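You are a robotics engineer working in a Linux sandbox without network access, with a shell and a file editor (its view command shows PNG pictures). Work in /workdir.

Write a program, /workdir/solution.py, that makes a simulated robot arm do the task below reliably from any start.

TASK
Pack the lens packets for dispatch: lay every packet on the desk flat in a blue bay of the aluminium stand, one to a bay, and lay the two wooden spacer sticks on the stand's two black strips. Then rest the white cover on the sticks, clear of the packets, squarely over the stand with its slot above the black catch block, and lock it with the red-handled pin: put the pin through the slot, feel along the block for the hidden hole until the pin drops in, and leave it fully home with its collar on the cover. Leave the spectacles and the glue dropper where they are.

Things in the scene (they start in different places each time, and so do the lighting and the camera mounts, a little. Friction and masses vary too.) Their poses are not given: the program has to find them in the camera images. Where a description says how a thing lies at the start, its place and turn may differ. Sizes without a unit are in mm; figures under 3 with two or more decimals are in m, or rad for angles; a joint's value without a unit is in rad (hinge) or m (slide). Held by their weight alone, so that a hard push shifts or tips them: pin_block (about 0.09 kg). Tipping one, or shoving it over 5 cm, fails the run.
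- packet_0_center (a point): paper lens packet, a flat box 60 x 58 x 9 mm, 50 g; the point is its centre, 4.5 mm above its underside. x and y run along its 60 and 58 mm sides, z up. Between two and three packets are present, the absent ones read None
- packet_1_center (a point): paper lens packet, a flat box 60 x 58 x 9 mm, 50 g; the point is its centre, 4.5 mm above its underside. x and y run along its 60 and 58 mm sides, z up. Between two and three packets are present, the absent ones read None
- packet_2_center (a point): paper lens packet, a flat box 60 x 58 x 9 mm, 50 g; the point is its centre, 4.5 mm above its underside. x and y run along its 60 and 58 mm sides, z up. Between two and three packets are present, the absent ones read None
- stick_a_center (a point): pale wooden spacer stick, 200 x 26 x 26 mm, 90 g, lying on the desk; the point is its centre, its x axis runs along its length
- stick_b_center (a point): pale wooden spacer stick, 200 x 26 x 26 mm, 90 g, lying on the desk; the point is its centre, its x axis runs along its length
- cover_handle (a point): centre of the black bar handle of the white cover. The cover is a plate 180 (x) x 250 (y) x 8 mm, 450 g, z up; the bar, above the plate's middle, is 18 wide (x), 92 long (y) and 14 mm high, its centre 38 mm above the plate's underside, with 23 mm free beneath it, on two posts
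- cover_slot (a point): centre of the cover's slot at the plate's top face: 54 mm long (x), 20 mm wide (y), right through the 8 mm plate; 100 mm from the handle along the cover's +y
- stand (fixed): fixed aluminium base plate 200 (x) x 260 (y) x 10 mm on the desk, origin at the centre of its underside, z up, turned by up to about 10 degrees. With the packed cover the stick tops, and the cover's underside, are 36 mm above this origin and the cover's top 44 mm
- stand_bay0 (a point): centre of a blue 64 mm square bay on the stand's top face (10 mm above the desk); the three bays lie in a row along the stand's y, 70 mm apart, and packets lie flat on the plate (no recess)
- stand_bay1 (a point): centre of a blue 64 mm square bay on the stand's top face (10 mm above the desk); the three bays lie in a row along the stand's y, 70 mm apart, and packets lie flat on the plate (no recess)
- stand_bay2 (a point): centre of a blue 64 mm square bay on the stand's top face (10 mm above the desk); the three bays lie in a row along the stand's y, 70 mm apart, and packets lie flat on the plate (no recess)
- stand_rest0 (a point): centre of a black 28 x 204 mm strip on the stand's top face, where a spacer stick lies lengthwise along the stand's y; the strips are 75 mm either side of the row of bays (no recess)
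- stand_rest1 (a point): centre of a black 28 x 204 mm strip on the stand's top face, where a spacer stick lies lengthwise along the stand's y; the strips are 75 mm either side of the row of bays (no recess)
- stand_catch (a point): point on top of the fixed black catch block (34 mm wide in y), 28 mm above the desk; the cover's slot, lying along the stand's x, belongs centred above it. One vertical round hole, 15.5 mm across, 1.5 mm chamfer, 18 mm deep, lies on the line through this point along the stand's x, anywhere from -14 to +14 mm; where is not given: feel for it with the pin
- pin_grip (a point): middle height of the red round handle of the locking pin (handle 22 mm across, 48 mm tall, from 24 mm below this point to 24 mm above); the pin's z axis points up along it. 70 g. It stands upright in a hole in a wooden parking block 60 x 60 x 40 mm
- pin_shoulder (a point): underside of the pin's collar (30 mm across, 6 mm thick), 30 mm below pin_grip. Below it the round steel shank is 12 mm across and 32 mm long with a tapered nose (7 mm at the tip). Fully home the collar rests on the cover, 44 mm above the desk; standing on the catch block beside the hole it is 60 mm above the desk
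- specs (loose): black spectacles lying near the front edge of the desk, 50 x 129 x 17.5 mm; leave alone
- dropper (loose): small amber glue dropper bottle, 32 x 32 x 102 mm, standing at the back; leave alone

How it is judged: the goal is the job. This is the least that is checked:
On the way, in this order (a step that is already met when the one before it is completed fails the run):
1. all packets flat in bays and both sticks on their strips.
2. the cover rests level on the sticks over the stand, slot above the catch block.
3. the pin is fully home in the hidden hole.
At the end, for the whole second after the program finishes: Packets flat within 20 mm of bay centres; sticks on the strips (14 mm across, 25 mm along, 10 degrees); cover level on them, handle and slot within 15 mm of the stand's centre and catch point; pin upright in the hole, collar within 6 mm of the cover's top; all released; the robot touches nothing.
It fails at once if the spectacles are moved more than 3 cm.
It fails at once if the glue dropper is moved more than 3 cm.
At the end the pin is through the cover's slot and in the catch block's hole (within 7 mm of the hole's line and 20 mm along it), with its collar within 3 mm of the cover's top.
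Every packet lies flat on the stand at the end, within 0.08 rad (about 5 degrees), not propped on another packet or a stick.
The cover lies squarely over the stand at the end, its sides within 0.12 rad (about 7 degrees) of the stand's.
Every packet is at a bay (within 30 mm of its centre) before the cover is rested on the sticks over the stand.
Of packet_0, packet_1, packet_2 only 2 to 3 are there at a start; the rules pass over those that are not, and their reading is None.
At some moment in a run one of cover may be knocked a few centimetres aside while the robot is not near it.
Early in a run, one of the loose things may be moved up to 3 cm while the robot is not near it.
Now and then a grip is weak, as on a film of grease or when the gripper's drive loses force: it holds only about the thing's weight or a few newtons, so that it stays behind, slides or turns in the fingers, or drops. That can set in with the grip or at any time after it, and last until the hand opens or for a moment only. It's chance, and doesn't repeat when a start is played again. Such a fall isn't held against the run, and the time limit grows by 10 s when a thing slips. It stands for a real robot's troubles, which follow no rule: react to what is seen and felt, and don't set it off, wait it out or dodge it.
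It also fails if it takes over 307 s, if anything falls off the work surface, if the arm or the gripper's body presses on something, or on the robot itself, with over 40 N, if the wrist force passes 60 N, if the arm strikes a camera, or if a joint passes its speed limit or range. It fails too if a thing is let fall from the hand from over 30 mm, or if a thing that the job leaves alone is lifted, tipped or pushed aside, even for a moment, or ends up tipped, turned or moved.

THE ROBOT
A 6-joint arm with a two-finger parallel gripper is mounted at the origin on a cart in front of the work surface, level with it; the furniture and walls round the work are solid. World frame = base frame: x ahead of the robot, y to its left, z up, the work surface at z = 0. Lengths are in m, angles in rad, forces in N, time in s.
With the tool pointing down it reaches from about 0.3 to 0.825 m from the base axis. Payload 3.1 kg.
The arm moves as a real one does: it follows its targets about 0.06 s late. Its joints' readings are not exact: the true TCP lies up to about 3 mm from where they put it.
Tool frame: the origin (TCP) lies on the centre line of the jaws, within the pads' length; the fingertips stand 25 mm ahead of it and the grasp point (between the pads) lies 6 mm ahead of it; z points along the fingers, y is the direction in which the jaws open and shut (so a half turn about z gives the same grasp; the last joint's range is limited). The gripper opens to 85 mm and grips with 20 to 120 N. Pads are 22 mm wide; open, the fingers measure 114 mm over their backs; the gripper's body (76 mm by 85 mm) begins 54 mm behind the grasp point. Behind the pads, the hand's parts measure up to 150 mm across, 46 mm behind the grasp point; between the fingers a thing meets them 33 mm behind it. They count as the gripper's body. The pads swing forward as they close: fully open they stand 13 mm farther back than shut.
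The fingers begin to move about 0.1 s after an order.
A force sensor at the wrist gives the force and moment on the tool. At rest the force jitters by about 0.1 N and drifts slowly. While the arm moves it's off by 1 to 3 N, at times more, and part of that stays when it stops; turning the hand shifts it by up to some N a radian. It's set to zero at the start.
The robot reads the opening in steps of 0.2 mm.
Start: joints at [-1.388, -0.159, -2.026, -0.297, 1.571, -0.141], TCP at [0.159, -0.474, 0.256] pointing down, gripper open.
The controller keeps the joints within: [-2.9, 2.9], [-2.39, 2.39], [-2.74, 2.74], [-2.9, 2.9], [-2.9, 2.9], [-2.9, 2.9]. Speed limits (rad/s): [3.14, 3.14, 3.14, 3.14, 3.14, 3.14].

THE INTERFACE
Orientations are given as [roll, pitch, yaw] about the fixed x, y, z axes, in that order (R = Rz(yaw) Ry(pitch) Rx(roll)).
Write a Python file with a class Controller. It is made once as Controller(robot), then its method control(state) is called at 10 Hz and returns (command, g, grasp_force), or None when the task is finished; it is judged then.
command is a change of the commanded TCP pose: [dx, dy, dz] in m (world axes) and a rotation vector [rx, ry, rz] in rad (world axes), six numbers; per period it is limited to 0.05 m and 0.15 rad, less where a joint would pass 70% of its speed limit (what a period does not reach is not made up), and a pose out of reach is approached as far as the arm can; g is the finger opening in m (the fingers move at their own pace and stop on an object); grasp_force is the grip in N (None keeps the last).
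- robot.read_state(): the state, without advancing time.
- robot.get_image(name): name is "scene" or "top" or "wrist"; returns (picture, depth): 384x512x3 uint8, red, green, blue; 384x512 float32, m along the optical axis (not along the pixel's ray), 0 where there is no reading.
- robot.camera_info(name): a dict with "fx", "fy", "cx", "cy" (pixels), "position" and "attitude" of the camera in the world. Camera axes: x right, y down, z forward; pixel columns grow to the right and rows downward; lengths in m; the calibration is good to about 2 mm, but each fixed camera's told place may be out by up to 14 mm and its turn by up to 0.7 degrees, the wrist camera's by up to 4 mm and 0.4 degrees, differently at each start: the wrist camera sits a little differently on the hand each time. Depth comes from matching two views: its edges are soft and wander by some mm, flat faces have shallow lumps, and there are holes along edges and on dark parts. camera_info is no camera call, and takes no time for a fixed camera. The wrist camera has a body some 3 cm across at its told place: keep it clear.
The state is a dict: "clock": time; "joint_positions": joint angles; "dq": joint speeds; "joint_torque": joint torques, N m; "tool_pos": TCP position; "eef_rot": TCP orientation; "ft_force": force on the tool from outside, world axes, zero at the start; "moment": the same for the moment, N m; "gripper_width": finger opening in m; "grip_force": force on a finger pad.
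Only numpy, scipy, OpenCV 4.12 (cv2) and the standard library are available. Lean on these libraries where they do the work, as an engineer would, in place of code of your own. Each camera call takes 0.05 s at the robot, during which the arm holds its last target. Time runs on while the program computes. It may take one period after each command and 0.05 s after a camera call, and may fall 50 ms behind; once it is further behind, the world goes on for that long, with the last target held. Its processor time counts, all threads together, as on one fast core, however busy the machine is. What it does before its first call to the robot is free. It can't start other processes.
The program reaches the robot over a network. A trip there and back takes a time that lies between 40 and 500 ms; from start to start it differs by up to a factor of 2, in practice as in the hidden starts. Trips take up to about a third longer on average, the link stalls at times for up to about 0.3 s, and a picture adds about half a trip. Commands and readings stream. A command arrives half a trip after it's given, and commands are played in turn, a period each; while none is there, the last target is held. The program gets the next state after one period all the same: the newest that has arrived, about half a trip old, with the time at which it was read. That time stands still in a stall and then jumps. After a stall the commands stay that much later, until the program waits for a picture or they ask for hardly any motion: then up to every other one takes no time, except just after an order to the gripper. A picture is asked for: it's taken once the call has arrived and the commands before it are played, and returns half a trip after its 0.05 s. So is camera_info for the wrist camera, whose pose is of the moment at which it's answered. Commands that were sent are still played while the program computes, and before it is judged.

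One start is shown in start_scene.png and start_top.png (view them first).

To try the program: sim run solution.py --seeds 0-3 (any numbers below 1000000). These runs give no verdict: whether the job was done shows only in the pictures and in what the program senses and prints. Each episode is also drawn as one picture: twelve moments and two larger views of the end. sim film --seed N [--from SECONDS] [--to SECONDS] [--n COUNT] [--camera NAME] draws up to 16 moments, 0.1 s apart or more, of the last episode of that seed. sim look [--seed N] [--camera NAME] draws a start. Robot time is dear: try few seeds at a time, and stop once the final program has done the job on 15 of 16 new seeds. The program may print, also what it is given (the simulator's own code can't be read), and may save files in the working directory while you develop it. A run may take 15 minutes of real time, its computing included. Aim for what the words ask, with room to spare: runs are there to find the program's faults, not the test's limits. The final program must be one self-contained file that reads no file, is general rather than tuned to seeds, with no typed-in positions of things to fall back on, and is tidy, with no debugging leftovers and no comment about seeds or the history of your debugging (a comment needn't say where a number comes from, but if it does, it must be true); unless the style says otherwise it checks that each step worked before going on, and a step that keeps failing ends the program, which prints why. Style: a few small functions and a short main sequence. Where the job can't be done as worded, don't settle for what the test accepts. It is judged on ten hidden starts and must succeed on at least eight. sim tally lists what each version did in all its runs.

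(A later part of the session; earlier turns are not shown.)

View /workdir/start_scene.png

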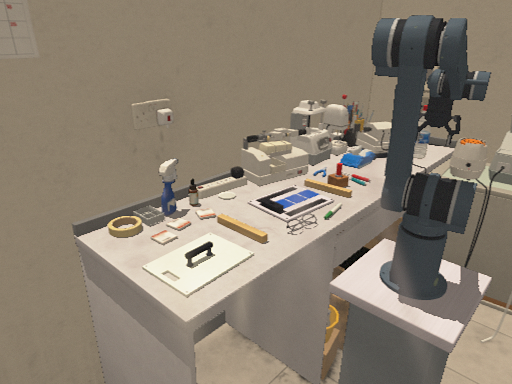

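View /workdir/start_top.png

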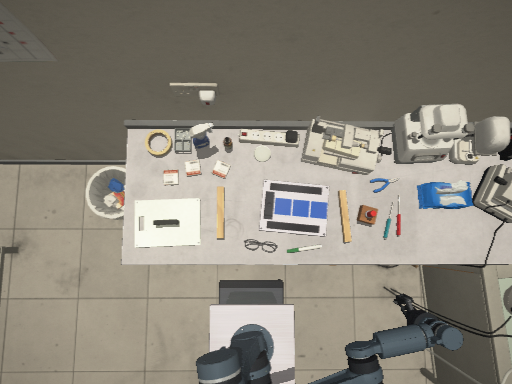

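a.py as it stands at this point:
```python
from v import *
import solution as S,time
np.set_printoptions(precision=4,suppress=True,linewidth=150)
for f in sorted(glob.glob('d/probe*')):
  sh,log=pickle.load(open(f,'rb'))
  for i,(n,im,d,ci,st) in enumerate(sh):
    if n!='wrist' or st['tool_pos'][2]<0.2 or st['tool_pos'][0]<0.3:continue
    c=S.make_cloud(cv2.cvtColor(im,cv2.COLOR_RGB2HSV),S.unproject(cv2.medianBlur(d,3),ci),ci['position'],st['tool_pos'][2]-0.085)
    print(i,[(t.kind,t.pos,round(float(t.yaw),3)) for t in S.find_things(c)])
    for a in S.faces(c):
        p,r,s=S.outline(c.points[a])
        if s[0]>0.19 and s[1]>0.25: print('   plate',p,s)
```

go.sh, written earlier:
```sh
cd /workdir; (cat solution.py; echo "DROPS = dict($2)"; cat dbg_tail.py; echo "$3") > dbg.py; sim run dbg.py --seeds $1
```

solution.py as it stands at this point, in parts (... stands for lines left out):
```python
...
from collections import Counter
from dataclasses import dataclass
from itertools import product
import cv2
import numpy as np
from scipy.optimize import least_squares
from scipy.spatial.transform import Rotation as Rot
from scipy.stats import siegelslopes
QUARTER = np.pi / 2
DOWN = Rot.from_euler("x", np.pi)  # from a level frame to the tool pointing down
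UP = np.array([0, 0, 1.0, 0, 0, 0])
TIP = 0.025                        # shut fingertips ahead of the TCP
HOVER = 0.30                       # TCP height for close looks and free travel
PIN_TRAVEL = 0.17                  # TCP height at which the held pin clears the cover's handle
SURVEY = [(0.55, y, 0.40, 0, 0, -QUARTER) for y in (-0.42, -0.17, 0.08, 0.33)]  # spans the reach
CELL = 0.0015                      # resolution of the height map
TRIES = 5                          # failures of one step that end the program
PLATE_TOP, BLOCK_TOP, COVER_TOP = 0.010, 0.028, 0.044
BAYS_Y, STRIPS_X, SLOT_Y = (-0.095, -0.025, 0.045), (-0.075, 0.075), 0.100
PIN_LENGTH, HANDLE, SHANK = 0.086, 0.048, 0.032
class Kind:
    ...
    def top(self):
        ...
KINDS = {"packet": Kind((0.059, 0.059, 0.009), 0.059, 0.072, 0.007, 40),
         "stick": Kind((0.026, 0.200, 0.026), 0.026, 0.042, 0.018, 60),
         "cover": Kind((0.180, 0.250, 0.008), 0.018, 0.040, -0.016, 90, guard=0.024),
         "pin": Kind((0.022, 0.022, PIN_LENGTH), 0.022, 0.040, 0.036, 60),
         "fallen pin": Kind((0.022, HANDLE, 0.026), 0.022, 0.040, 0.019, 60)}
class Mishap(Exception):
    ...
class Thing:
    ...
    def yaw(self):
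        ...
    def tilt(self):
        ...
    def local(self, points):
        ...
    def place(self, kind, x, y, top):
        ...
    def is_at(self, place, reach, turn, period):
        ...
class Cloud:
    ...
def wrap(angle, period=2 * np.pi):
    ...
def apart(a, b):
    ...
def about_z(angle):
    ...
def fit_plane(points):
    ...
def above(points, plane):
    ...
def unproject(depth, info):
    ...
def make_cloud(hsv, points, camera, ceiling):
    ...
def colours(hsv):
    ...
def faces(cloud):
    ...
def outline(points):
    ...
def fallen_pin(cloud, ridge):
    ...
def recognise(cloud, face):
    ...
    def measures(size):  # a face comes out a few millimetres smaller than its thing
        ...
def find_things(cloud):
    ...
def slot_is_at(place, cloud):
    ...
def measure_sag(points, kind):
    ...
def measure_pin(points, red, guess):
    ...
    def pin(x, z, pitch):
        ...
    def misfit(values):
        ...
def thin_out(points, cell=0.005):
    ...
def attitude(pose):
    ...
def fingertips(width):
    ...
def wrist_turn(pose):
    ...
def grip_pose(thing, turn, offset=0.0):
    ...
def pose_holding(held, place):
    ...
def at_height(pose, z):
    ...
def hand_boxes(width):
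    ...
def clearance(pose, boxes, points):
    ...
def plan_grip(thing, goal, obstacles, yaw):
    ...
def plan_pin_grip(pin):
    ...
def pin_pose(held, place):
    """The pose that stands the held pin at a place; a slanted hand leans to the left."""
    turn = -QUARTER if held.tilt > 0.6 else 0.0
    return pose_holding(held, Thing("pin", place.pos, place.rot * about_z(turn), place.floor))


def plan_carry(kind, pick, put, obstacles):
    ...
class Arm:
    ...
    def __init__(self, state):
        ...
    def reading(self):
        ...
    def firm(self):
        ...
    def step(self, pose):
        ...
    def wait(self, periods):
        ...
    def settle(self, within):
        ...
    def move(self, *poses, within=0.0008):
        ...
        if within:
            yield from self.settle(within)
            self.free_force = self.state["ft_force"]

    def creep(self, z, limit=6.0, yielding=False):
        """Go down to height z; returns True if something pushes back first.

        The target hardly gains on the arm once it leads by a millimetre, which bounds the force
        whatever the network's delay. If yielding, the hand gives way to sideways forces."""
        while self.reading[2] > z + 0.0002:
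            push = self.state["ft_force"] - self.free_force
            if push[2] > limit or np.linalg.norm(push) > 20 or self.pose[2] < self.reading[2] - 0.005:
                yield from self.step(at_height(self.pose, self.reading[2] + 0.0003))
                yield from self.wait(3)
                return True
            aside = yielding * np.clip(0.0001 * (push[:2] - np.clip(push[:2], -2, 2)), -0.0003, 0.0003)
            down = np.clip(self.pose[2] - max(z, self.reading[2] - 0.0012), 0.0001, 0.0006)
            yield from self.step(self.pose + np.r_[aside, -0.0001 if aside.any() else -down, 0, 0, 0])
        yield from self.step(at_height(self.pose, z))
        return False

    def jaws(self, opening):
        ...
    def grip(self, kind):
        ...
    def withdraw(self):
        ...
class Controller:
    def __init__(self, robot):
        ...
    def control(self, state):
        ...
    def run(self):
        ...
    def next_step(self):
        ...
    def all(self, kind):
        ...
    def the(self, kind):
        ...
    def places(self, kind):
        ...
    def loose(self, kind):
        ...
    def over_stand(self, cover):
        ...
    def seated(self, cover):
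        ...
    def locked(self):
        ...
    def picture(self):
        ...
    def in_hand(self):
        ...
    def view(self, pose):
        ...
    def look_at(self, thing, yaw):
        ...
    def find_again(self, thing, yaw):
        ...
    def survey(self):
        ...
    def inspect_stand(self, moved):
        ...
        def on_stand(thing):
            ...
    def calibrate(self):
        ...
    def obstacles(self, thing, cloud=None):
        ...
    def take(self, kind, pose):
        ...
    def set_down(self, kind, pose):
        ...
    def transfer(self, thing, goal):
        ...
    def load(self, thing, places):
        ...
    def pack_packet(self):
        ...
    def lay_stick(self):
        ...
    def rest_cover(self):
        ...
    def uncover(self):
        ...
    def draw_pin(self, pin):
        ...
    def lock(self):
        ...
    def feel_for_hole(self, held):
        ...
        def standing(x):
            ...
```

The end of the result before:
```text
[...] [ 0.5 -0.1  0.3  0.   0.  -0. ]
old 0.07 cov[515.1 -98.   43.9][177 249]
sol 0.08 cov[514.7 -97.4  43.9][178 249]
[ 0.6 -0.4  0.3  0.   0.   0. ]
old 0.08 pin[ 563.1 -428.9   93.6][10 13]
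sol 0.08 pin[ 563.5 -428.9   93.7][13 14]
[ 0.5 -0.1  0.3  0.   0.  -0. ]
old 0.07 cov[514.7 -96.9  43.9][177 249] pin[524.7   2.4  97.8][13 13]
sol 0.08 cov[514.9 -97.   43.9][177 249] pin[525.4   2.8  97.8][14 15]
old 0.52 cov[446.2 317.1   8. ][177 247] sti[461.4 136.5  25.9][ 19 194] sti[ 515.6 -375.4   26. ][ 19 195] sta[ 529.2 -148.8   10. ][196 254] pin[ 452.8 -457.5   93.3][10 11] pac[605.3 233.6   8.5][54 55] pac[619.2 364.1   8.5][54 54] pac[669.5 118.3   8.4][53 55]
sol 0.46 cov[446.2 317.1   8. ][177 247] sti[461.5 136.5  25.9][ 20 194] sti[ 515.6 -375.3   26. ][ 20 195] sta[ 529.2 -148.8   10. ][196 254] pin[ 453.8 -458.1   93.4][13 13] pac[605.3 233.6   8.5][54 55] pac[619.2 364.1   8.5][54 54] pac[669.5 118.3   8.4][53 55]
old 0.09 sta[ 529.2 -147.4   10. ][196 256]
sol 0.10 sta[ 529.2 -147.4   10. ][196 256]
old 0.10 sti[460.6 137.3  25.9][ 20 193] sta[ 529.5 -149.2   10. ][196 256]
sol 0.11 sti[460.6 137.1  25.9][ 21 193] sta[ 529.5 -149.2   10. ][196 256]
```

```bash
cd /workdir; rm old.py; cat solution.py
```

```text
"""Pack the lens packets, lay the spacer sticks, rest the cover on them and lock it with the pin.

Everything is found with the wrist camera, as flat top faces in a height map of the desk.
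The steps are generators that yield one robot command per period. What was last seen decides
the next step, so a thing that slips or is knocked aside is simply dealt with again.
"""
from collections import Counter
from dataclasses import dataclass
from itertools import product

import cv2
import numpy as np
from scipy.optimize import least_squares
from scipy.spatial.transform import Rotation as Rot
from scipy.stats import siegelslopes

QUARTER = np.pi / 2
DOWN = Rot.from_euler("x", np.pi)  # from a level frame to the tool pointing down
UP = np.array([0, 0, 1.0, 0, 0, 0])
TIP = 0.025                        # shut fingertips ahead of the TCP
HOVER = 0.30                       # TCP height for close looks and free travel
PIN_TRAVEL = 0.17                  # TCP height at which the held pin clears the cover's handle
SURVEY = [(0.55, y, 0.40, 0, 0, -QUARTER) for y in (-0.42, -0.17, 0.08, 0.33)]  # spans the reach
CELL = 0.0015                      # resolution of the height map
TRIES = 5                          # failures of one step that end the program

PLATE_TOP, BLOCK_TOP, COVER_TOP = 0.010, 0.028, 0.044
BAYS_Y, STRIPS_X, SLOT_Y = (-0.095, -0.025, 0.045), (-0.075, 0.075), 0.100
PIN_LENGTH, HANDLE, SHANK = 0.086, 0.048, 0.032


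@dataclass
class Kind:
    size: tuple     # x, y, z; the jaws close along x
    width: float    # between the jaws
    opening: float  # of the jaws on the way in and out
    bite: float     # of the fingertips below the top face
    force: float
    guard: float = 0.007  # the last stretch of the way down to it, which is crept

    @property
    def top(self):
        """Height of the top face over the TCP, when held."""
        return self.bite - fingertips(self.width)


KINDS = {"packet": Kind((0.059, 0.059, 0.009), 0.059, 0.072, 0.007, 40),
         "stick": Kind((0.026, 0.200, 0.026), 0.026, 0.042, 0.018, 60),
         "cover": Kind((0.180, 0.250, 0.008), 0.018, 0.040, -0.016, 90, guard=0.024),
         "pin": Kind((0.022, 0.022, PIN_LENGTH), 0.022, 0.040, 0.036, 60),
         "fallen pin": Kind((0.022, HANDLE, 0.026), 0.022, 0.040, 0.019, 60)}


class Mishap(Exception):
    """An attempt went wrong, and may be made again."""


@dataclass
class Thing:
    """A thing, or a place for one: the centre and attitude of its top face, z from the desk."""
    kind: str
    pos: np.ndarray
    rot: Rot
    floor: float  # the desk's height here, in the arm's readings

    @property
    def yaw(self):
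        return self.rot.as_euler("xyz")[2]

    @property
    def tilt(self):
        return np.arccos(min(1.0, self.rot.as_matrix()[2, 2]))

    def local(self, points):
        return (points - self.pos) @ self.rot.as_matrix()

    def place(self, kind, x, y, top):
        """A place at x, y in this thing's frame, with its top face at the given height."""
        return Thing(kind, np.r_[(self.pos + self.rot.apply([x, y, 0]))[:2], top], self.rot, self.floor)

    def is_at(self, place, reach, turn, period):
        """Whether it lies flat at a place, within a reach (x, y) and a turn (modulo its symmetry)."""
        return (np.all(abs(place.local(self.pos)) < [*reach, 0.0025]) and self.tilt < 0.05
                and abs(wrap(self.yaw - place.yaw, period)) < turn)


@dataclass
class Cloud:
    """Coloured points, levelled on the desk; floor is the desk's height in the arm's readings."""
    points: np.ndarray
    hsv: np.ndarray
    floor: float


def wrap(angle, period=2 * np.pi):
    return (angle + period / 2) % period - period / 2


def apart(a, b):
    return np.linalg.norm(a.pos - b.pos)


def about_z(angle):
    return Rot.from_euler("z", angle)


# ---------------------------------------------------------------- seeing

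def fit_plane(points):
    """Coefficients of z = a x + b y + c, and the rotation from the vertical to its normal."""
    plane = np.linalg.lstsq(np.c_[points[:, :2], np.ones(len(points))], points[:, 2], rcond=None)[0]
    return plane, Rot.align_vectors([[-plane[0], -plane[1], 1.0]], [UP[:3]])[0]


def above(points, plane):
    return points[:, 2] - points[:, :2] @ plane[:2] - plane[2]


def unproject(depth, info):
    """Each pixel's point, in world axes from the camera."""
    v, u = np.indices(depth.shape)
    rays = np.dstack([(u - info["cx"]) / info["fx"], (v - info["cy"]) / info["fy"], np.ones(u.shape)])
    return (rays * depth[..., None]) @ Rot.from_euler("xyz", info["attitude"]).as_matrix().T


def make_cloud(hsv, points, camera, ceiling):
    """The points between the desk and a ceiling that cuts off the hand, levelled on the desk."""
    seen, height = points.any(axis=2), points[..., 2] + camera[2]
    hand = cv2.dilate(np.uint8(seen & (height > ceiling)), np.ones((13, 13)))
    keep = seen & (hand == 0) & (height > -0.02)
    low = points[keep & (height < 0.02)][::20]
    plane = np.array([0, 0, np.percentile(low[:, 2], 15)])
    for _ in range(4):
        plane, tilt = fit_plane(low[abs(above(low, plane)) < 0.0025])
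    levelled = points[keep] @ tilt.as_matrix() + [camera[0], camera[1], -plane[2]]
    return Cloud(levelled, hsv[keep], camera[2] + plane[2])


def colours(hsv):
    """Which points are red, which wood-coloured and which blue."""
    hue, sat, val = hsv.astype(float).T
    vivid = sat * val > 25 * 255
    return (((hue < 9) | (hue > 170)) & (sat > 110) & vivid, (hue >= 9) & (hue < 35) & (sat > 60),
            (hue > 98) & (hue < 125) & (sat > 120) & vivid)


def faces(cloud):
    """The smooth raised patches of the height map, each as indices into the cloud."""
    index = np.flatnonzero((cloud.points[:, 2] > -0.005) & (cloud.points[:, 2] < 0.13))
    points = cloud.points[index]
    cell = np.rint((points[:, :2] - points[:, :2].min(axis=0)) / CELL).astype(int)
    shape = tuple(cell.max(axis=0) + 1)
    flat = np.ravel_multi_index(cell.T, shape)
    highest = np.zeros(shape, np.float32)
    np.maximum.at(highest.ravel(), flat, np.float32(points[:, 2]))
    on_top = points[:, 2] > cv2.dilate(highest, np.ones((3, 3))).ravel()[flat] - 0.02  # not under an overhang
    index, points, flat = index[on_top], points[on_top], flat[on_top]
    count, total = (cv2.GaussianBlur(np.bincount(flat, w, np.prod(shape)).reshape(shape), (7, 7), 1.0)
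                    for w in (np.ones(len(flat)), points[:, 2]))
    height = total / np.maximum(count, 1e-6)
    smooth = (np.hypot(*np.gradient(height, CELL)) < 0.6) & (height > 0.005) & (count > 0.05)
    smooth = cv2.morphologyEx(np.uint8(smooth), cv2.MORPH_OPEN, np.ones((3, 3)))
    owner = cv2.connectedComponents(smooth, connectivity=4)[1].ravel()[flat]
    return [index[owner == k] for k in np.flatnonzero(np.bincount(owner) > 25) if k]


def outline(points):
    """Centre, attitude (y along the longer side) and sides of the rectangle round a face."""
    plane, tilt = fit_plane(points)
    points = points[above(points, plane) > -0.001]  # without the soft edges
    middle = points.mean(axis=0)
    centre, sides, angle = cv2.minAreaRect(np.float32(((points - middle) @ tilt.as_matrix())[:, :2]))
    yaw = np.radians(angle) + (QUARTER if sides[0] > sides[1] else 0)
    return middle + tilt.apply([*centre, 0]), tilt * about_z(yaw), np.sort(sides)


def fallen_pin(cloud, ridge):
    """The pin, if a red ridge is its handle lying on its side; y points away from the shank."""
    pos, rot, sides = outline(ridge)
    x, y, z = ((cloud.points - pos) @ rot.as_matrix()).T
    shank = y[(abs(x) < 0.006) & (abs(y) > 0.03) & (abs(y) < 0.055) & (abs(z + 0.005) < 0.005)]
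    if sides[0] > 0.018 or not -0.014 < sides[1] - HANDLE < 0.004 or pos[2] < 0.021 or len(shank) < 20:
        return None
    axis = rot.apply([0, -np.sign(shank.mean()), 0])
    rot = Rot.from_euler("xz", [np.arcsin(axis[2]), np.arctan2(-axis[0], axis[1])])
    return Thing("fallen pin", pos, rot, cloud.floor)


def recognise(cloud, face):
    """The thing of which a face is the top, or None."""
    points, floor = cloud.points[face], cloud.floor
    pos, rot, sides = outline(points)
    red, wood, blue = colours(cloud.hsv[face])
    local = (points - pos) @ rot.as_matrix()

    def measures(size):  # a face comes out a few millimetres smaller than its thing
        return np.all((sides > np.array(size[:2]) - 0.016) & (sides < np.array(size[:2]) + 0.005))

    if measures(KINDS["packet"].size) and 0.03 < red.mean() < 0.4 and pos[2] < 0.06:  # its red band
        return Thing("packet", pos, rot, floor)
    if measures(KINDS["stick"].size) and wood.mean() > 0.6:
        return Thing("stick", pos, rot, floor)
    if measures(KINDS["pin"].size) and red.mean() > 0.8 and pos[2] > 0.08:
        return Thing("pin", pos, Rot.identity(), floor)
    if red.mean() > 0.5:
        return fallen_pin(cloud, points[red])
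    if measures(KINDS["cover"].size) and blue.mean() < 0.02:
        solid = [np.all(abs(local[:, :2] - [0, y]) < [0.022, 0.007], axis=1).sum() for y in (SLOT_Y, -SLOT_Y)]
        return Thing("cover", pos, rot * about_z(np.pi * np.argmin(solid)), floor)
    if sides[0] > 0.18 and blue.mean() > 0.15:
        row, along, sides = outline(points[blue & (abs(local[:, 0]) < 0.05)])
        if measures((0.064, 0.204)):  # the row of bays lies off the plate's centre, away from the catch
            yaw = along.as_euler("xyz")[2] + np.pi * (along.inv().apply(pos - row)[1] < 0)
            return Thing("stand", row, about_z(yaw), floor).place("stand", 0, -BAYS_Y[1], PLATE_TOP)
    return None


def find_things(cloud):
    found = (recognise(cloud, face) for face in faces(cloud))
    return [thing for thing in found if thing]


def slot_is_at(place, cloud):
    """Whether the cover's top is seen on both sides of a place, and is open between them."""
    x, y, z = place.local(cloud.points).T
    y = y[(abs(x) < 0.017) & (abs(z) < 0.002)]
    before, within, behind = (np.sum(abs(y - middle) < 0.004) for middle in (-0.018, 0, 0.018))
    return min(before, behind) > 100 + 10 * within


def measure_sag(points, kind):
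    """How far the lower end of a held thing hangs below its proper place; points in the hand's frame."""
    x, y, z = points.T
    half = kind.size[1] / 2
    face = points[(x > 0) & (x < 0.8 * half) & (abs(y) < 0.3 * kind.size[0]) & (abs(z - kind.top) < 0.02)]
    if len(face) < 200:
        return 0.03
    slope, height = siegelslopes(*face[::len(face) // 100, [2, 0]].T)
    return max(0.0, kind.top - height + 1.4 * half * abs(slope))


def measure_pin(points, red, guess):
    """The held pin, from a fit of its handle; points and pin in the hand's frame."""
    points = points[red & (np.linalg.norm(points, axis=1) < 0.08) & (abs(points[:, 1]) < 0.007)][::8]
    if len(points) < 30:
        raise Mishap("the pin is not to be seen in the hand")

    def pin(x, z, pitch):
        return Thing("pin", np.array([x, 0, z]), Rot.from_euler("y", pitch), 0.0)

    def misfit(values):
        x, y, z = pin(*values).local(points).T
        return np.maximum(np.hypot(x, y) - KINDS["pin"].width / 2, abs(z + HANDLE / 2) - HANDLE / 2)

    start = [guess.pos[0], guess.pos[2], guess.rot.as_rotvec()[1]]
    return pin(*least_squares(misfit, start, loss="soft_l1", f_scale=0.0005, x_scale=[1, 1, 30]).x)


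def thin_out(points, cell=0.005):
    """The highest point in each cell of a grid."""
    points = points[np.argsort(-points[:, 2])]
    return points[np.unique(np.rint(points[:, :2] / cell) @ [1, 1e4], return_index=True)[1]]


# ---------------------------------------------------------------- planning
# A pose is x, y, z, roll, pitch, yaw; with roll and pitch zero the tool points straight down.

def attitude(pose):
    return Rot.from_euler("xyz", pose[3:])


def fingertips(width):
    """How far the fingertips stand ahead of the TCP: they swing back as the jaws open."""
    return TIP - 0.013 * (width / 0.085) ** 2.5


def wrist_turn(pose):
    """About the angle of the last joint."""
    return abs(np.arctan2(pose[1], pose[0]) - 0.14 - pose[5])


def grip_pose(thing, turn, offset=0.0):
    """The pose in which the hand holds a thing, turned about and shifted along its top face."""
    rot = (thing.rot if thing.tilt > 0.07 else about_z(thing.yaw)) * about_z(turn)
    pos = thing.pos + rot.apply([offset, 0, -KINDS[thing.kind].top])
    return np.r_[pos + thing.floor * UP[:3], rot.as_euler("xyz")]


def pose_holding(held, place):
    """The pose that brings a held thing, given in the hand's frame, to a place."""
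    rot = place.rot * held.rot.inv()
    return np.r_[place.pos - rot.apply(held.pos) + place.floor * UP[:3], rot.as_euler("xyz")]


def at_height(pose, z):
    return np.r_[pose[:2], z, pose[3:]]


def hand_boxes(width):
    """Fingers, links, knuckles, body and camera, as opposite corners about the TCP (z up)."""
    tip, pad = -fingertips(width), width / 2
    return [((-0.012, -pad - 0.015, tip), (0.012, pad + 0.015, 0.05)),
            ((-0.020, -pad - 0.033, tip + 0.035), (0.020, pad + 0.033, 0.10)),
            ((-0.020, -0.075, tip + 0.055), (0.020, 0.075, 0.12)),
            ((-0.040, -0.045, 0.048), (0.040, 0.045, 0.40)),
            ((0.0, -0.010, 0.095), (0.110, 0.045, 0.40))]


def clearance(pose, boxes, points):
    """The least distance from boxes that move with the hand to any point; negative inside."""
    local = (points - pose[:3]) @ attitude(pose).as_matrix()
    local = local[np.abs(local[:, :2]).max(axis=1) < 0.18]
    return min(np.maximum(low - local, local - high).max(axis=1).min(initial=1.0) for low, high in boxes)


def plan_grip(thing, goal, obstacles, yaw):
    """The poses to take a thing in and to leave it in: roomy, near its middle, with little turning."""
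    kind = KINDS[thing.kind]
    boxes = hand_boxes(kind.opening)
    crosswise = (QUARTER, -QUARTER)
    takes = crosswise + (0, np.pi) if thing.kind == "packet" else crosswise
    offsets = (0, 0.02, -0.02, 0.04, -0.04) if thing.kind == "stick" else (0,)
    options = []
    for take, leave, offset in product(takes, crosswise, offsets):
        pick, put = grip_pose(thing, take, offset), grip_pose(goal, leave, offset)
        room = [min(clearance(pose, boxes, obstacles), 0.015) for pose in (pick, put)]
        if (max(wrist_turn(pick), wrist_turn(put)) < 2.75 and min(room) > -0.006
                and (take == leave or thing.kind in ("packet", "stick"))):
            cost = (0.1 * abs(offset) + 0.02 * abs(pick[3]) - sum(room) - min(room)
                    + 0.0005 * (abs(yaw - pick[5]) + abs(pick[5] - put[5])))
            options.append((cost, pick, put))
    if not options:
        raise Mishap(f"there is no way to take the {thing.kind}")
    return min(options, key=lambda option: option[0])[1:]


def plan_pin_grip(pin):
    """How the pin is to sit in the hand, and the pose to take it in.

    A fallen pin is taken at a slant, so that tilting the hand the other way stands it up."""
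    kind = KINDS["pin"]
< truncated lines 342-476 >
...--------------------------- the job

class Controller:
    def __init__(self, robot):
        self.robot, self.arm = robot, Arm(robot.read_state())
        self.camera_shift = np.zeros(3)  # true less told place of the wrist camera, on the hand
        self.things, self.tall = [], np.zeros((0, 3))
        self.stand = self.cover_home = self.pin_home = None
        self.packet_count = 2
        self.commands = self.run()

    def control(self, state):
        self.arm.state = state
        return next(self.commands, None)

    def run(self):
        failures, step = Counter(), self.survey
        while step:
            try:
                yield from step()
                step = self.next_step()
            except Mishap as why:
                failures[step] += 1
                print(f"{step.__name__}: {why}")
                if failures[step] == TRIES:
                    print(f"Giving up: {step.__name__} failed {TRIES} times.")
                    return
                step = self.survey
        print("Packed and locked.")

    def next_step(self):
        """The step that what was last seen calls for; None when all is done."""
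        if not self.stand:
            return self.calibrate
        cover = self.the("cover")
        if self.seated(cover):
            return None if self.locked() else self.lock
        if self.over_stand(cover):
            return self.lock if self.locked() else self.uncover
        if self.loose("packet"):
            return self.pack_packet
        if self.loose("stick"):
            return self.lay_stick
        if len(self.all("packet")) < self.packet_count or len(self.all("stick")) < 2:
            raise Mishap("a packet or a stick is missing")
        return self.rest_cover

    # What is where

    def all(self, kind):
        return [thing for thing in self.things if thing.kind == kind]

    def the(self, kind):
        if not self.all(kind):
            raise Mishap(f"the {kind} is not to be seen")
        return self.all(kind)[0]

    def places(self, kind):
        spots = [(0, y) for y in BAYS_Y] if kind == "packet" else [(x, 0) for x in STRIPS_X]
        return [self.stand.place(kind, x, y, PLATE_TOP + KINDS[kind].size[2]) for x, y in spots]

    def loose(self, kind):
        """The packets or sticks that do not lie well at a place of theirs."""
        limits = ((0.008, 0.008), 0.15, QUARTER) if kind == "packet" else ((0.006, 0.012), 0.06, np.pi)
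        return [thing for thing in self.all(kind)
                if not any(thing.is_at(place, *limits) for place in self.places(kind))]

    def over_stand(self, cover):
        """Whether the cover is on the stand, wholly or in part."""
        return cover.pos[2] > 0.0105 and apart(cover, self.stand) < 0.3

    def seated(self, cover):
        catch = self.stand.place("cover", 0, SLOT_Y, COVER_TOP)
        slot = cover.place("cover", 0, SLOT_Y, cover.pos[2])
        return cover.tilt < 0.02 and slot.is_at(catch, (0.007, 0.005), 0.05, 2 * np.pi)

    def locked(self):
        home = self.stand.place("pin", 0, SLOT_Y, COVER_TOP + PIN_LENGTH - SHANK)
        return any(pin.is_at(home, (0.02, 0.007), np.pi, np.pi) for pin in self.all("pin"))

    # Looking

    def picture(self):
        """Colours and points (from the camera) of the wrist camera's pixels, and the camera's place."""
        rgb, depth = self.robot.get_image("wrist")
        info = self.robot.camera_info("wrist")
        camera = info["position"] + attitude(self.arm.pose).apply(self.camera_shift)
        return cv2.cvtColor(rgb, cv2.COLOR_RGB2HSV), unproject(cv2.medianBlur(depth, 3), info), camera

    def in_hand(self):
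        """The wrist camera's points in the hand's frame, and which of them are red."""
        hsv, points, camera = self.picture()
        pose = self.arm.reading
        points = (points.reshape(-1, 3) + camera - pose[:3]) @ attitude(pose).as_matrix()
        return points, colours(hsv.reshape(-1, 3))[0]

    def view(self, pose):
        if not self.arm.holding:
            self.arm.opening = 0.085
        yield from self.arm.move(np.array(pose), within=0.002)
        cloud = make_cloud(*self.picture(), ceiling=pose[2] - 0.085)
        self.tall = thin_out(np.vstack([self.tall, cloud.points[cloud.points[:, 2] > 0.05]]))
        return cloud

    def look_at(self, thing, yaw):
        """The cloud and the things seen from above a thing."""
        x, y, _ = thing.pos + about_z(yaw).apply([0.01, 0, 0])
        cloud = yield from self.view((x, y, HOVER + 0.08 * (thing.kind == "cover"), 0, 0, yaw))
        return cloud, find_things(cloud)

    def find_again(self, thing, yaw):
        """A close look at a thing: where it is now, and what stands round it."""
        cloud, seen = yield from self.look_at(thing, yaw)
        reach = 0.045 if thing.kind == "packet" else 0.12
        near = [other for other in seen if other.kind == thing.kind and apart(other, thing) < reach]
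        if not near:
            raise Mishap(f"the {thing.kind} is not where it was")
        return min(near, key=lambda other: apart(other, thing)), cloud

    def survey(self):
        yield from self.arm.withdraw()
        self.tall, clouds = self.tall[:0], []
        for pose in SURVEY if self.arm.pose[1] < 0 else SURVEY[::-1]:
            clouds.append((yield from self.view(pose)))
        self.things = find_things(Cloud(np.vstack([cloud.points for cloud in clouds]),
                                        np.vstack([cloud.hsv for cloud in clouds]), clouds[0].floor))
        self.packet_count = max(self.packet_count, len(self.all("packet")))
        self.cover_home = self.cover_home or self.the("cover")
        if self.stand and apart(self.the("cover"), self.stand) < 0.04:
            yield from self.inspect_stand(self.the("cover"))

    def inspect_stand(self, moved):
        """Look at the stand, and go by that for all that is on it and for the thing just moved."""
        def on_stand(thing):
            return np.all(abs(self.stand.local(thing.pos)[:2]) < [0.10, 0.13])

        yaw = self.stand.yaw if moved.kind == "cover" else self.arm.pose[5]
        _, seen = yield from self.look_at(self.stand, yaw)
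        self.things = ([thing for thing in self.things if thing is not moved and not on_stand(thing)]
                       + [thing for thing in seen if on_stand(thing)])

    def calibrate(self):
        """Find the camera's true place from two opposite views of the stand and a touch on it."""
        stand, views = self.the("stand"), []
        for yaw in (-QUARTER, QUARTER):
            views.append((yield from self.find_again(stand, yaw))[0])
        first, second = views
        stand = Thing("stand", (first.pos + second.pos) / 2, Rot.concatenate([first.rot, second.rot]).mean(),
                      (first.floor + second.floor) / 2)
        expected = np.r_[stand.pos[:2], stand.floor + PLATE_TOP + TIP, 0, 0, QUARTER]
        self.arm.opening = 0.0
        yield from self.arm.move(expected + 0.009 * UP)
        if not (yield from self.arm.creep(expected[2] - 0.009)):
            raise Mishap("the fingers did not meet the stand")
        rise = self.arm.pose[2] - 0.0003 - expected[2]
        self.camera_shift += about_z(-QUARTER).apply(stand.pos - second.pos) + rise * UP[:3]
        stand.floor += rise
        self.stand = stand
        yield from self.arm.withdraw()

    # Handling

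    def obstacles(self, thing, cloud=None):
        """All that is tall or close by, but for the thing itself, in the arm's readings."""
        points = self.tall if cloud is None else np.vstack([self.tall, thin_out(cloud.points[cloud.points[:, 2] > 0.005])])
        own = np.all(abs(thing.local(points)[:, :2]) < np.array(KINDS[thing.kind].size[:2]) / 2 + 0.005, axis=1)
        return points[~own] + thing.floor * UP[:3]

    def take(self, kind, pose):
        self.arm.opening = kind.opening
        yield from self.arm.move(at_height(pose, HOVER), pose + kind.guard * UP)
        if (yield from self.arm.creep(pose[2])):
            raise Mishap("the fingers landed on something")
        yield from self.arm.grip(kind)

    def set_down(self, kind, pose):
        """Lower the held thing from above a pose, allowing for how it hangs, and let it go."""
        sag = measure_sag(self.in_hand()[0], kind)
        yield from self.arm.move(at_height(pose, min(self.arm.pose[2], pose[2] + sag + 0.004)))
        yield from self.arm.creep(pose[2] + 0.0005, limit=10.0)
        if self.arm.pose[2] > pose[2] + 0.004:  # a light grip lets it swing level
            self.arm.force = 20
            yield from self.arm.creep(pose[2] + 0.0005, limit=14.0)
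        yield from self.arm.jaws(kind.opening)
        yield from self.arm.withdraw()

    def transfer(self, thing, goal):
        """Look at a thing closely, take it, and set it down at the goal."""
        kind, yaw = KINDS[thing.kind], wrap(thing.yaw, np.pi)
        if thing.kind != "cover":
            yaw = plan_grip(thing, goal, self.obstacles(thing), self.arm.pose[5])[0][5]
        thing, cloud = yield from self.find_again(thing, yaw)
        pick, put = plan_grip(thing, goal, self.obstacles(thing, cloud), yaw)
        lifted, *onward = plan_carry(kind, pick, put, self.obstacles(thing))
        yield from self.take(kind, pick)
        yield from self.arm.move(at_height(lifted, pick[2] + 0.025), within=0.003)
        if measure_sag(self.in_hand()[0], kind) > 0.015 or not self.arm.firm:
            yield from self.set_down(kind, pick)
            raise Mishap(f"the grip on the {thing.kind} is weak")
        yield from self.arm.move(lifted, *onward, within=0.003)
        yield from self.set_down(kind, put)

    def load(self, thing, places):
        """Bring a packet or stick to the first of the places that is free, and check it."""
        others = [other for other in self.all(thing.kind) if other is not thing]
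        goal = next((place for place in places
                     if all(apart(other, place) > 0.055 for other in others)), None)
        if not goal:
            raise Mishap(f"no place is free for the {thing.kind}")
        left = len(self.loose(thing.kind)) - 1
        yield from self.transfer(thing, goal)
        yield from self.inspect_stand(thing)
        if len(self.loose(thing.kind)) > left or len(self.all(thing.kind)) <= len(others):
            raise Mishap(f"the {thing.kind} did not come to lie well")

    def pack_packet(self):
        packet = min(self.loose("packet"), key=lambda thing: apart(thing, self.stand))
        yield from self.load(packet, self.places("packet"))

    def lay_stick(self):
        """A stick from the left goes to the far strip, on a way that keeps off the desk's front."""
        stick = max(self.loose("stick"), key=lambda thing: thing.pos[1])
        x, y, _ = self.stand.local(stick.pos)
        far_first = x > 0 if abs(y) < 0.13 else y > 0
        yield from self.load(stick, self.places("stick")[::-1 if far_first else 1])

    def rest_cover(self):
        cover = self.the("cover")
        yield from self.transfer(cover, self.stand.place("cover", 0, 0, COVER_TOP))
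        yield from self.inspect_stand(cover)
        if not self.seated(self.the("cover")):
            raise Mishap("the cover did not come to rest squarely")

    def uncover(self):
        """Take a misplaced cover back to the desk, so that what is under it can be checked."""
        home = self.cover_home
        turned = np.pi * (abs(wrap(home.yaw - self.stand.yaw)) > QUARTER)
        yield from self.transfer(self.the("cover"), Thing("cover", home.pos, about_z(home.yaw + turned), self.stand.floor))
        yield from self.survey()

    def draw_pin(self, pin):
        """Take the pin and lift it; returns how it sits in the hand."""
        if pin.kind == "fallen pin":  # the slanted hand needs room, as where the cover lay
            spot = Thing(pin.kind, np.r_[self.cover_home.pos[:2], 0.027], about_z(np.pi), self.stand.floor)
            if apart(pin, spot) > 0.05 or abs(wrap(pin.yaw - spot.yaw)) > 0.4:
                yield from self.transfer(pin, spot)
                pin = spot
        pin, _ = yield from self.find_again(pin, 0.0 if pin.kind == "pin" else -QUARTER)
        planned, pose = plan_pin_grip(pin)
        yield from self.take(KINDS["pin"], pose)
        yield from self.arm.move(pose + 0.02 * UP)
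        held = measure_pin(*self.in_hand(), planned)
        self.pin_home = self.pin_home or pin.place("pin", held.pos[0], 0, pin.pos[2])
        if apart(held, planned) > 0.012 or not self.arm.firm:
            raise Mishap("the grip on the pin is weak")
        yield from self.arm.move(at_height(pose, PIN_TRAVEL), within=None)
        return held

    def lock(self):
        """Bring the pin home if the slot is still above the catch; if not, it goes back to its block."""
        pin = self.the("pin" if self.all("pin") or not self.all("fallen pin") else "fallen pin")
        held = yield from self.draw_pin(pin)
        catch = self.stand.place("cover", 0, SLOT_Y, COVER_TOP)
        yaw = pin_pose(held, catch)[5]
        x, y, _ = catch.pos + about_z(yaw).apply([-0.03, 0, 0])
        ready = slot_is_at(catch, (yield from self.view((x, y, PIN_TRAVEL, 0, 0, yaw))))
        if not (ready and (yield from self.feel_for_hole(held))):
            over_block = pin_pose(measure_pin(*self.in_hand(), held), self.pin_home) + (SHANK + 0.004) * UP
            yield from self.arm.move(at_height(self.arm.pose, PIN_TRAVEL), at_height(over_block, PIN_TRAVEL), over_block)
            raise Mishap("the pin found no hole" if ready else "the cover has moved")
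        yield from self.arm.jaws(KINDS["pin"].opening)
        yield from self.arm.withdraw()
        yield from self.inspect_stand(pin)
        if not self.locked():
            raise Mishap("the pin is not home")

    def feel_for_hole(self, held):
        """Put the pin through the slot and probe along the block; returns whether it went home."""
        def standing(x):
            return pin_pose(held, self.stand.place("pin", x, SLOT_Y, BLOCK_TOP + PIN_LENGTH))

        drop = BLOCK_TOP + SHANK - COVER_TOP
        held = measure_pin(*self.in_hand(), held)
        yield from self.arm.move(standing(0) + 0.05 * UP, standing(0) + 0.02 * UP)
        if (yield from self.arm.creep(standing(0)[2] + 0.004, yielding=True)):
            return False
        for x in (0, 0.006, 0.012, -0.006, -0.012, -0.016, 0.016):
            clear = standing(x) + 0.004 * UP
            yield from self.arm.move(at_height(self.arm.pose, clear[2]), clear)
            for limit in (5.0, 12.0):  # more force only once the nose is in
                yield from self.arm.creep(standing(x)[2] - drop - 0.003, limit, yielding=True)
                held = measure_pin(*self.in_hand(), held)
                depth = standing(x)[2] - self.arm.reading[2]
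                if depth > drop - 0.0025:
                    return True
                if depth < 0.003:
                    break
        return False
```

```bash
cd /workdir; python3 - <<'E'
s=open('solution.py').read()
def rep(a,b):
    global s
    assert s.count(a)==1,a
    s=s.replace(a,b)
def between(a,b,new):
    global s
    i=s.index(a); j=s.index(b,i) if b else len(s)
    s=s[:i]+new+s[j:]
between('QUARTER = ','@dataclass\nclass Kind','''QUARTER = np.pi / 2
DOWN = Rot.from_euler("x", np.pi)  # from a level frame to the tool pointing down
UP = np.array([0, 0, 1.0, 0, 0, 0])
TIP = 0.025        # shut fingertips ahead of the TCP
HOVER = 0.30       # TCP height for close looks and free travel
PIN_TRAVEL = 0.17  # TCP height at which the held pin clears the cover's handle
CELL = 0.0015      # resolution of the height map
TRIES = 5          # failures in a row of one step that end the program
SURVEY = [(0.55, y, 0.40, 0, 0, -QUARTER) for y in (-0.42, -0.17, 0.08, 0.33)]  # views across the desk

# The stand's layout in its own frame, and the pin's lengths.
PLATE_TOP, BLOCK_TOP, COVER_TOP = 0.010, 0.028, 0.044
BAYS_Y, STRIPS_X, SLOT_Y = (-0.095, -0.025, 0.045), (-0.075, 0.075), 0.100
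PIN_LENGTH, HANDLE, SHANK = 0.086, 0.048, 0.032


''')
between('class Kind:','    @property','''class Kind:
    """A kind of thing, and how it is gripped."""
    size: tuple           # x, y, z; the jaws close along x
    width: float          # between the jaws
    opening: float        # of the jaws on the way in and out
    bite: float           # of the fingertips below the top face
    force: float
    guard: float = 0.007  # the last stretch of the way down to it, which is crept

''')
between('def hand_boxes(','def clearance(','''def hand_boxes(width):
    """Fingers, links, knuckles, body and camera with the room above them, as corners about the TCP."""
    tip, pad = -fingertips(width), width / 2
    return [((-0.012, -pad - 0.015, tip), (0.012, pad + 0.015, 0.4)),
            ((-0.020, -pad - 0.033, tip + 0.035), (0.020, pad + 0.033, 0.4)),
            ((-0.020, -0.075, tip + 0.055), (0.020, 0.075, 0.4)),
            ((-0.040, -0.045, 0.048), (0.040, 0.045, 0.4)),
            ((0.0, -0.010, 0.095), (0.110, 0.045, 0.4))]


''')
rep('''def plan_pin_grip(''','''def pin_yaw(pin, obstacles):
    """The least turn of the hand that leaves it room round a standing pin."""
    boxes = hand_boxes(KINDS["pin"].opening)
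    return max(np.array([0, 1, -1, 2, -2]) * np.pi / 4,
               key=lambda yaw: min(clearance(grip_pose(pin, yaw), boxes, obstacles), 0.02))


def plan_pin_grip(''')
between('''        pin, _ = yield from self.find_again(pin, 0.0 if''','        planned, pose','''            pin, _ = yield from self.find_again(pin, -QUARTER)
        else:
            yaw = pin_yaw(pin, self.obstacles(pin))
            pin, _ = yield from self.find_again(pin, yaw)
            pin.rot = about_z(yaw)
''')
rep('''                step = self.next_step()
''','''                done, step = step, self.next_step()
                failures[done] = 0
''')
rep('''        if len(self.all("packet")) < self.packet_count or''','''        if not self.surveyed:  # nothing may be left out when the cover goes on
            return self.survey
        if len(self.all("packet")) < self.packet_count or''')
rep("        self.packet_count = 2\n","        self.packet_count, self.surveyed = 2, False\n")
rep("        self.packet_count = max(self.packet_count, len(self.all(\"packet\")))\n","        self.packet_count, self.surveyed = max(self.packet_count, len(self.all(\"packet\"))), True\n")
rep("        self.arm.opening = kind.opening\n        yield from self.arm.move(at_height(pose, HOVER)","        self.arm.opening, self.surveyed = kind.opening, False\n        yield from self.arm.move(at_height(pose, HOVER)")
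rep("((0.008, 0.008), 0.15, QUARTER)","((0.008, 0.010), 0.15, QUARTER)")
rep("((0.006, 0.012), 0.06, np.pi)","((0.007, 0.014), 0.06, np.pi)")
between("        home = self.cover_home\n","        yield from self.survey()",'''        yield from self.transfer(self.the("cover"), replace(self.cover_home, floor=self.stand.floor))
''')
rep("import dataclass","import dataclass, replace")
rep('Thing("pin", place.pos, place.rot * about_z(turn), place.floor)','replace(place, rot=place.rot * about_z(turn))')
rep("self.reading[2] - 0.0012), 0.0001, 0.0006)","self.reading[2] - 0.0015), 0.0001, 0.0007)")
rep("once it leads by a millimetre","once it leads by 1.5 mm")
rep('''        points = self.tall if cloud is None else np.vstack([self.tall, thin_out(cloud.points[cloud.points[:, 2] > 0.005])])
        own = np.all(abs(thing.local(points)[:, :2]) < np.array(KINDS[thing.kind].size[:2]) / 2 + 0.005, axis=1)
''','''        points = self.tall
        if cloud:
            points = np.vstack([points, thin_out(cloud.points[cloud.points[:, 2] > 0.005])])
        half = np.array(KINDS[thing.kind].size[:2]) / 2
        own = np.all(abs(thing.local(points)[:, :2]) < half + 0.005, axis=1)
''')
rep('''            over_block = pin_pose(measure_pin(*self.in_hand(), held), self.pin_home) + (SHANK + 0.004) * UP
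            yield from self.arm.move(at_height(self.arm.pose, PIN_TRAVEL), at_height(over_block, PIN_TRAVEL), over_block)
''','''            parked = pin_pose(measure_pin(*self.in_hand(), held), self.pin_home)
            yield from self.arm.move(at_height(self.arm.pose, PIN_TRAVEL), at_height(parked, PIN_TRAVEL),
                                     parked + (SHANK + 0.004) * UP)
            yield from self.arm.withdraw()
''')
rep('''    on_top = points[:, 2] > cv2.dilate(highest, np.ones((3, 3))).ravel()[flat] - 0.02  # not under an overhang
    index, points, flat = index[on_top], points[on_top], flat[on_top]
''','''    on_top = points[:, 2] > cv2.dilate(highest, np.ones((3, 3))).ravel()[flat] - 0.02
    index, points, flat = index[on_top], points[on_top], flat[on_top]  # nothing from under an overhang
''')
rep('''        solid = [np.all(abs(local[:, :2] - [0, y]) < [0.022, 0.007], axis=1).sum() for y in (SLOT_Y, -SLOT_Y)]
''','''        solid = [np.sum((abs(local[:, 0]) < 0.022) & (abs(local[:, 1] - y) < 0.007))
                 for y in (SLOT_Y, -SLOT_Y)]
''')
rep('''    def survey(self):
''','''    def survey(self):
        """Free the hand and find everything on the desk afresh."""
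''')
rep('''    def take(self, kind, pose):
''','''    def take(self, kind, pose):
        """Come straight down to a pose, feeling the last stretch, and grip."""
''')
rep('''    def view(self, pose):
''','''    def view(self, pose):
        """The cloud seen from a pose; what is tall in it is remembered as an obstacle."""
''')
rep('''        cloud = yield from self.view((x, y, HOVER + 0.08 * (thing.kind == "cover"), 0, 0, yaw))
''','''        z = HOVER + 0.08 if thing.kind == "cover" else HOVER
        cloud = yield from self.view((x, y, z, 0, 0, yaw))
''')
open('solution.py','w').write(s)
E
awk 'length>110{print FILENAME":"FNR": "length}' solution.py; wc -l solution.py; python3 -m pyflakes solution.py 2>&1 | head; sed -n '/^def plan_pin_grip/,/^class Controller/p' solution.py
rm d/run_*; bash go.sh 30 "" '
_rc = _C.rest_cover
def rest_cover(self):
    if getattr(self, "faked", 0): return (yield from _rc(self))
    self.faked = 1; cover = self.the("cover")
    yield from self.transfer(cover, self.stand.place("cover", 0.025, -0.025, COVER_TOP))
    self.things = [t for t in self.things if t is not cover] + [self.stand.place("cover", 0, 0, COVER_TOP)]
_C.rest_cover = rest_cover
'
```

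```text
797 solution.py
def plan_pin_grip(pin):
    """How the pin is to sit in the hand, and the pose to take it in.

    A fallen pin is taken at a slant, so that tilting the hand the other way stands it up."""
    kind = KINDS["pin"]
    held = Thing("pin", kind.top * UP[:3], Rot.identity(), 0.0)
    if pin.kind == "fallen pin":
        held.rot = Rot.from_euler("y", np.pi / 3)
        held.pos = held.rot.apply([0, 0, HANDLE / 2]) + (0.006 - TIP) * UP[:3]
        pin = Thing("pin", pin.pos + pin.rot.apply([0, HANDLE / 2, -kind.width / 2]),
                    pin.rot * Rot.from_euler("yz", [QUARTER, QUARTER]), pin.floor)
    return held, pose_holding(held, pin)


def pin_pose(held, place):
    """The pose that stands the held pin at a place; a slanted hand leans to the left."""
    turn = -QUARTER if held.tilt > 0.6 else 0.0
    return pose_holding(held, replace(place, rot=place.rot * about_z(turn)))


def plan_carry(kind, pick, put, obstacles):
    """The lowest clear way: up, turning while moving into line with the goal, then along to it."""
    top, half = kind.top, (kind.size[1] / 2, kind.size[0] / 2)
    boxes = hand_boxes(kind.width) + [((-half[0], -half[1], top - kind.size[2]), (*half, top))]
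    lowest = max(0.055 + kind.size[2] - top, pick[2] + 0.025, put[2] + 0.025)
    for z in np.arange(lowest, HOVER, 0.02):
        path = np.array([pick, put, put])
        path[:, 2], path[1, 1] = z, pick[1]
        poses = np.vstack([np.linspace(a, b, 14) for a, b in zip(path, path[1:])])
        if all(clearance(pose, boxes, obstacles) > 0.012 for pose in poses):
            break
    return path


# ---------------------------------------------------------------- moving

class Arm:
    """Keeps track of the commanded pose, and watches the wrist force and the grip while moving."""

    def __init__(self, state):
        self.state, self.opening, self.force, self.holding = state, 0.085, 40, False
        self.pose = self.reading
        self.free_force = state["ft_force"]  # what the wrist reads with nothing touched

    @property
    def reading(self):
        rot = Rot.from_euler("xyz", self.state["eef_rot"]) * DOWN.inv()
        return np.r_[self.state["tool_pos"], rot.as_euler("xyz")]

    @property
    def firm(self):
        return self.state["grip_force"] > 0.75 * self.force

    def step(self, pose):
        turn = (attitude(pose) * attitude(self.pose).inv()).as_rotvec()
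        command, self.pose = np.r_[pose[:3] - self.pose[:3], turn], np.array(pose, float)
        yield command, self.opening, self.force
        if self.holding and self.state["gripper_width"] < 0.004:
            self.holding = False
            raise Mishap("the thing slipped out of the hand")

    def wait(self, periods):
        for _ in range(periods):
            yield from self.step(self.pose)

    def settle(self, within):
        """Wait for the arm to arrive; if it comes to rest well off its target, go by its readings."""
        for waited in range(22):
            yield from self.wait(1)
            error = abs(self.reading - self.pose) * [1, 1, 1, 0.2, 0.2, 0.2]
            if error.max() < (within if waited < 10 else 0.003) and abs(self.state["dq"]).max() < 0.02:
                return
        if error.max() > 0.004:
            self.pose = self.reading

    def move(self, *poses, within=0.0008):
        """Go through free space, smoothly from pose to pose, and settle unless within is None."""
        speed, ease = (0.2, 2.8) if self.holding else (0.3, 2.0)
        for pose in poses:
            start, way = self.pose, pose - self.pose
            length, turn = np.linalg.norm(way[:3]), np.linalg.norm(way[3:])
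            periods = int(10 * max(np.hypot(length / speed, turn / 0.9), ease * np.sqrt(length))) + 1
            for share in (1 - np.cos(np.linspace(0, np.pi, periods + 1)[1:])) / 2:
                yield from self.step(start + share * way)
                if np.linalg.norm(self.state["ft_force"]) > 30 and way[2] < 0.9 * length:
                    yield from self.step(self.reading)
                    raise Mishap("the hand ran into something")
        if within:
            yield from self.settle(within)
            self.free_force = self.state["ft_force"]

    def creep(self, z, limit=6.0, yielding=False):
        """Go down to height z; returns True if something pushes back first.

        The target hardly gains on the arm once it leads by 1.5 mm, which bounds the force
        whatever the network's delay. If yielding, the hand gives way to sideways forces."""
        while self.reading[2] > z + 0.0002:
            push = self.state["ft_force"] - self.free_force
            if push[2] > limit or np.linalg.norm(push) > 20 or self.pose[2] < self.reading[2] - 0.005:
                yield from self.step(at_height(self.pose, self.reading[2] + 0.0003))
                yield from self.wait(3)
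                return True
            aside = yielding * np.clip(0.0001 * (push[:2] - np.clip(push[:2], -2, 2)), -0.0003, 0.0003)
            down = np.clip(self.pose[2] - max(z, self.reading[2] - 0.0015), 0.0001, 0.0007)
            yield from self.step(self.pose + np.r_[aside, -0.0001 if aside.any() else -down, 0, 0, 0])
        yield from self.step(at_height(self.pose, z))
        return False

    def jaws(self, opening):
        """Move empty jaws, or let go."""
        self.opening, self.holding = opening, False
        for _ in range(20):
            yield from self.wait(1)
            if abs(self.state["gripper_width"] - opening) < 0.002:
                return

    def grip(self, kind):
        """Close on a thing; a grip that comes out weak is taken again."""
        for _ in range(2):
            self.opening, self.force, firm = 0.0, kind.force, 0
            for _ in range(15):
                yield from self.wait(1)
                firm = firm + 1 if self.firm else 0
                if firm == 3 and abs(self.state["gripper_width"] - kind.width) < 0.005:
                    self.holding = True
                    return
            yield from self.jaws(kind.opening)
        raise Mishap("the jaws got no proper grip")

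    def withdraw(self):
        """Set down whatever is held, open a little and rise."""
        if self.holding:
            self.holding = False
            yield from self.creep(TIP, limit=8.0, yielding=True)
        if self.opening == 0:
            yield from self.jaws(min(0.085, self.state["gripper_width"] + 0.016))
        yield from self.move(at_height(self.pose, max(HOVER, self.pose[2])), within=None)


# ---------------------------------------------------------------- the job

class Controller:
seed 30: ran (294.42 s, 1.77 s of it while the program computed)
  peaks (forces smoothed over 0.04 s; joint_speed as a share of its limit): {'wrist_N': 20.44, 'joint_speed': 0.5}
  printed:
    9.5 survey cov(425 324 8 y-0.07) sti(489 -324 26 y1.63) sta(535 -137 10 y0.03) pin(452 -451 94 y0.00) sti(537 98 26 y2.18) pac(604 384 9 y1.42) pac(618 241 9 y1.63) pac(669 93 8 y0.55)
    21.2 creep [-11.9   3.1  15.7] to 27.3 at [ 535.2 -139.8   36.1]
    22.7 calibrate (array([ 2.8426, -0.243 , -0.1108]), array([ 0.5348, -0.1396,  0.01  ]), np.float64(0.026), np.float64(0.0012))
    24.9 plan [0.67 0.09 0.02 0.   0.   0.57] yaw 1.60 z 0.077 room 19 62
    29.6 grip w 58.5 f 45
    30.1 WEAK 4.692378044128418 0.059787 [0.6672 0.0889 0.0331]
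    30.2 weak ends 42.794902324676514 0.058035 [0.6673 0.0889 0.0418]
    30.4 sag 7.3
    34.6 sag 7.4
    38.9 creep [-0.9 -0.6 10.1] to 33.5 at [  1.1 -95.3  35.4]
    41.9 inspect_stand pac(-0.7 -93.9 18.7 y-0.022 t0.006)
    44.0 plan [0.62 0.24 0.02 0.   0.   1.62] yaw 1.60 z 0.077 room 63 75
    49.0 grip w 58.7 f 44
    58.8 inspect_stand pac(-1.2 -24.0 18.6 y-0.002 t0.004) pac(-0.3 -94.0 18.7 y-0.002 t0.007)
    61.6 plan [0.6  0.38 0.02 0.   0.   1.44] yaw 1.60 z 0.077 room 110 92
    66.6 grip w 58.5 f 45
    76.8 inspect_stand pac(-0.5 47.4 18.6 y0.001 t0.001) pac(-0.9 -23.1 18.6 y0.024 t0.003) pac(-0.8 -93.1 18.7 y-0.000 t0.006)
    79.2 plan [0.54 0.09 0.03 0.   0.   0.61] yaw 1.60 z 0.087 room 94 32
    84.2 grip w 24.5 f 63
    88.6 sag 3.0
    94.9 inspect_stand sti(74.9 0.2 35.9 y0.004 t0.010)
    97.6 plan [ 0.51 -0.33  0.03  0.    0.    0.05] yaw -1.54 z 0.127 room 14 1000
    102.4 grip w 24.5 f 63
    113.2 inspect_stand sti(-76.2 1.1 35.9 y0.003 t0.014) sti(75.9 3.7 35.8 y0.012 t0.003)
    120.7 survey cov(-97.4 463.1 8.0 y-0.094 t0.001) pin(-91.8 -312.0 93.7 y-0.026 t0.000) sti(-75.7 0.8 36.0 y-0.001 t0.003) pac(-1.5 47.7 18.7 y-0.023 t0.004) pac(-1.0 -22.4 18.6 y0.008 t0.004) pac(-0.7 -91.7 18.7 y-0.026 t0.002) sti(74.7 3.2 35.9 y0.003 t0.007)
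    123.4 plan [0.42 0.32 0.05 0.   0.   1.5 ] yaw 1.60 z 0.111 room 1000 60
    133.0 grip w 16.0 f 91
    138.6 sag 4.5
    143.2 creep [-1.2  0.3  6.6] to 86.4 at [ 26.  -25.3  85.8]
    151.6 grip w 20.4 f 59
    152.6 held [ 2.4  0.  10.7] -0.006
    156.2 held [1.9 0.  8.7] -0.003
    170.0 creep [-1.9  1.4  7.5] to 25.0 at [ -90.1 -314.3   82.5]
    lock: the cover has moved
    179.1 survey pin(-89.1 -312.7 93.8 y-0.026 t0.000) sti(-77.2 0.6 35.9 y0.000 t0.023) cov(24.7 -24.2 43.9 y0.002 t0.000)
    182.8 plan [ 0.56 -0.16  0.09  0.    0.    1.6 ] yaw 1.50 z 0.111 room 61 1000
    192.5 grip w 16.0 f 90
    192.7 WEAK 8.73368114233017 0.017739 [ 0.5595 -0.1619  0.0864]
    uncover: the thing slipped out of the hand
    193.4 weak ends 0.0 0.0 [ 0.5584 -0.1631  0.1109]
    204.0 survey sti(-79.3 0.3 36.0 y-0.001 t0.041) pin(-89.4 -313.2 93.8 y-0.026 t0.000) cov(20.6 -22.2 44.0 y-0.000 t0.000)
    207.6 plan [ 0.56 -0.16  0.09  0.    0.   -1.54] yaw -1.64 z 0.111 room 65 1000
    217.2 grip w 16.0 f 90
    222.2 sag 3.4
    233.9 survey cov(-99.6 466.9 8.0 y-0.087 t0.001) pin(-90.0 -311.7 93.8 y-0.026 t0.000) sti(-76.5 0.5 36.0 y0.001 t0.004) pac(-1.5 47.7 18.6 y-0.025 t0.005) pac(-0.9 -22.4 18.6 y0.010 t0.003) pac(-0.2 -91.7 18.7 y-0.026 t0.006) sti(74.9 3.2 35.9 y0.003 t0.008)
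    237.7 plan [0.42 0.32 0.05 0.   0.   1.51] yaw 1.60 z 0.111 room 1000 85
    247.7 grip w 16.0 f 90
    253.1 sag 3.7
    257.1 creep [-1.7  0.2  6.3] to 86.4 at [ 1.  -0.1 85.7]
    260.6 inspect_stand cov(-1.0 0.7 44.0 y-0.001 t0.000)
    267.1 grip w 20.4 f 59
    268.1 held [ 3.1  0.  10.5] -0.007
    271.8 held [2.9 0.  8.5] -0.002
    279.9 creep [-2.  -0.1  6.4] to 87.7 at [ -1.9  99.7 102.6]
    279.9 held [ 2.9  0.  10.2] -0.003
    289.5 creep [-1.3 -0.1  6.9] to 85.9 at [ 7.  99.7 86.7]
    289.5 held [ 2.9  0.  10.2] -0.006
    292.6 inspect_stand cov(-2.0 0.4 44.0 y-0.001 t0.000) pin(8.2 101.7 97.8 y-0.026 t0.000)
    Packed and locked.
    d/run_2222644.pk
seed 30 drawn, picture: /workdir/pics/film_21_30.png
1 run
```

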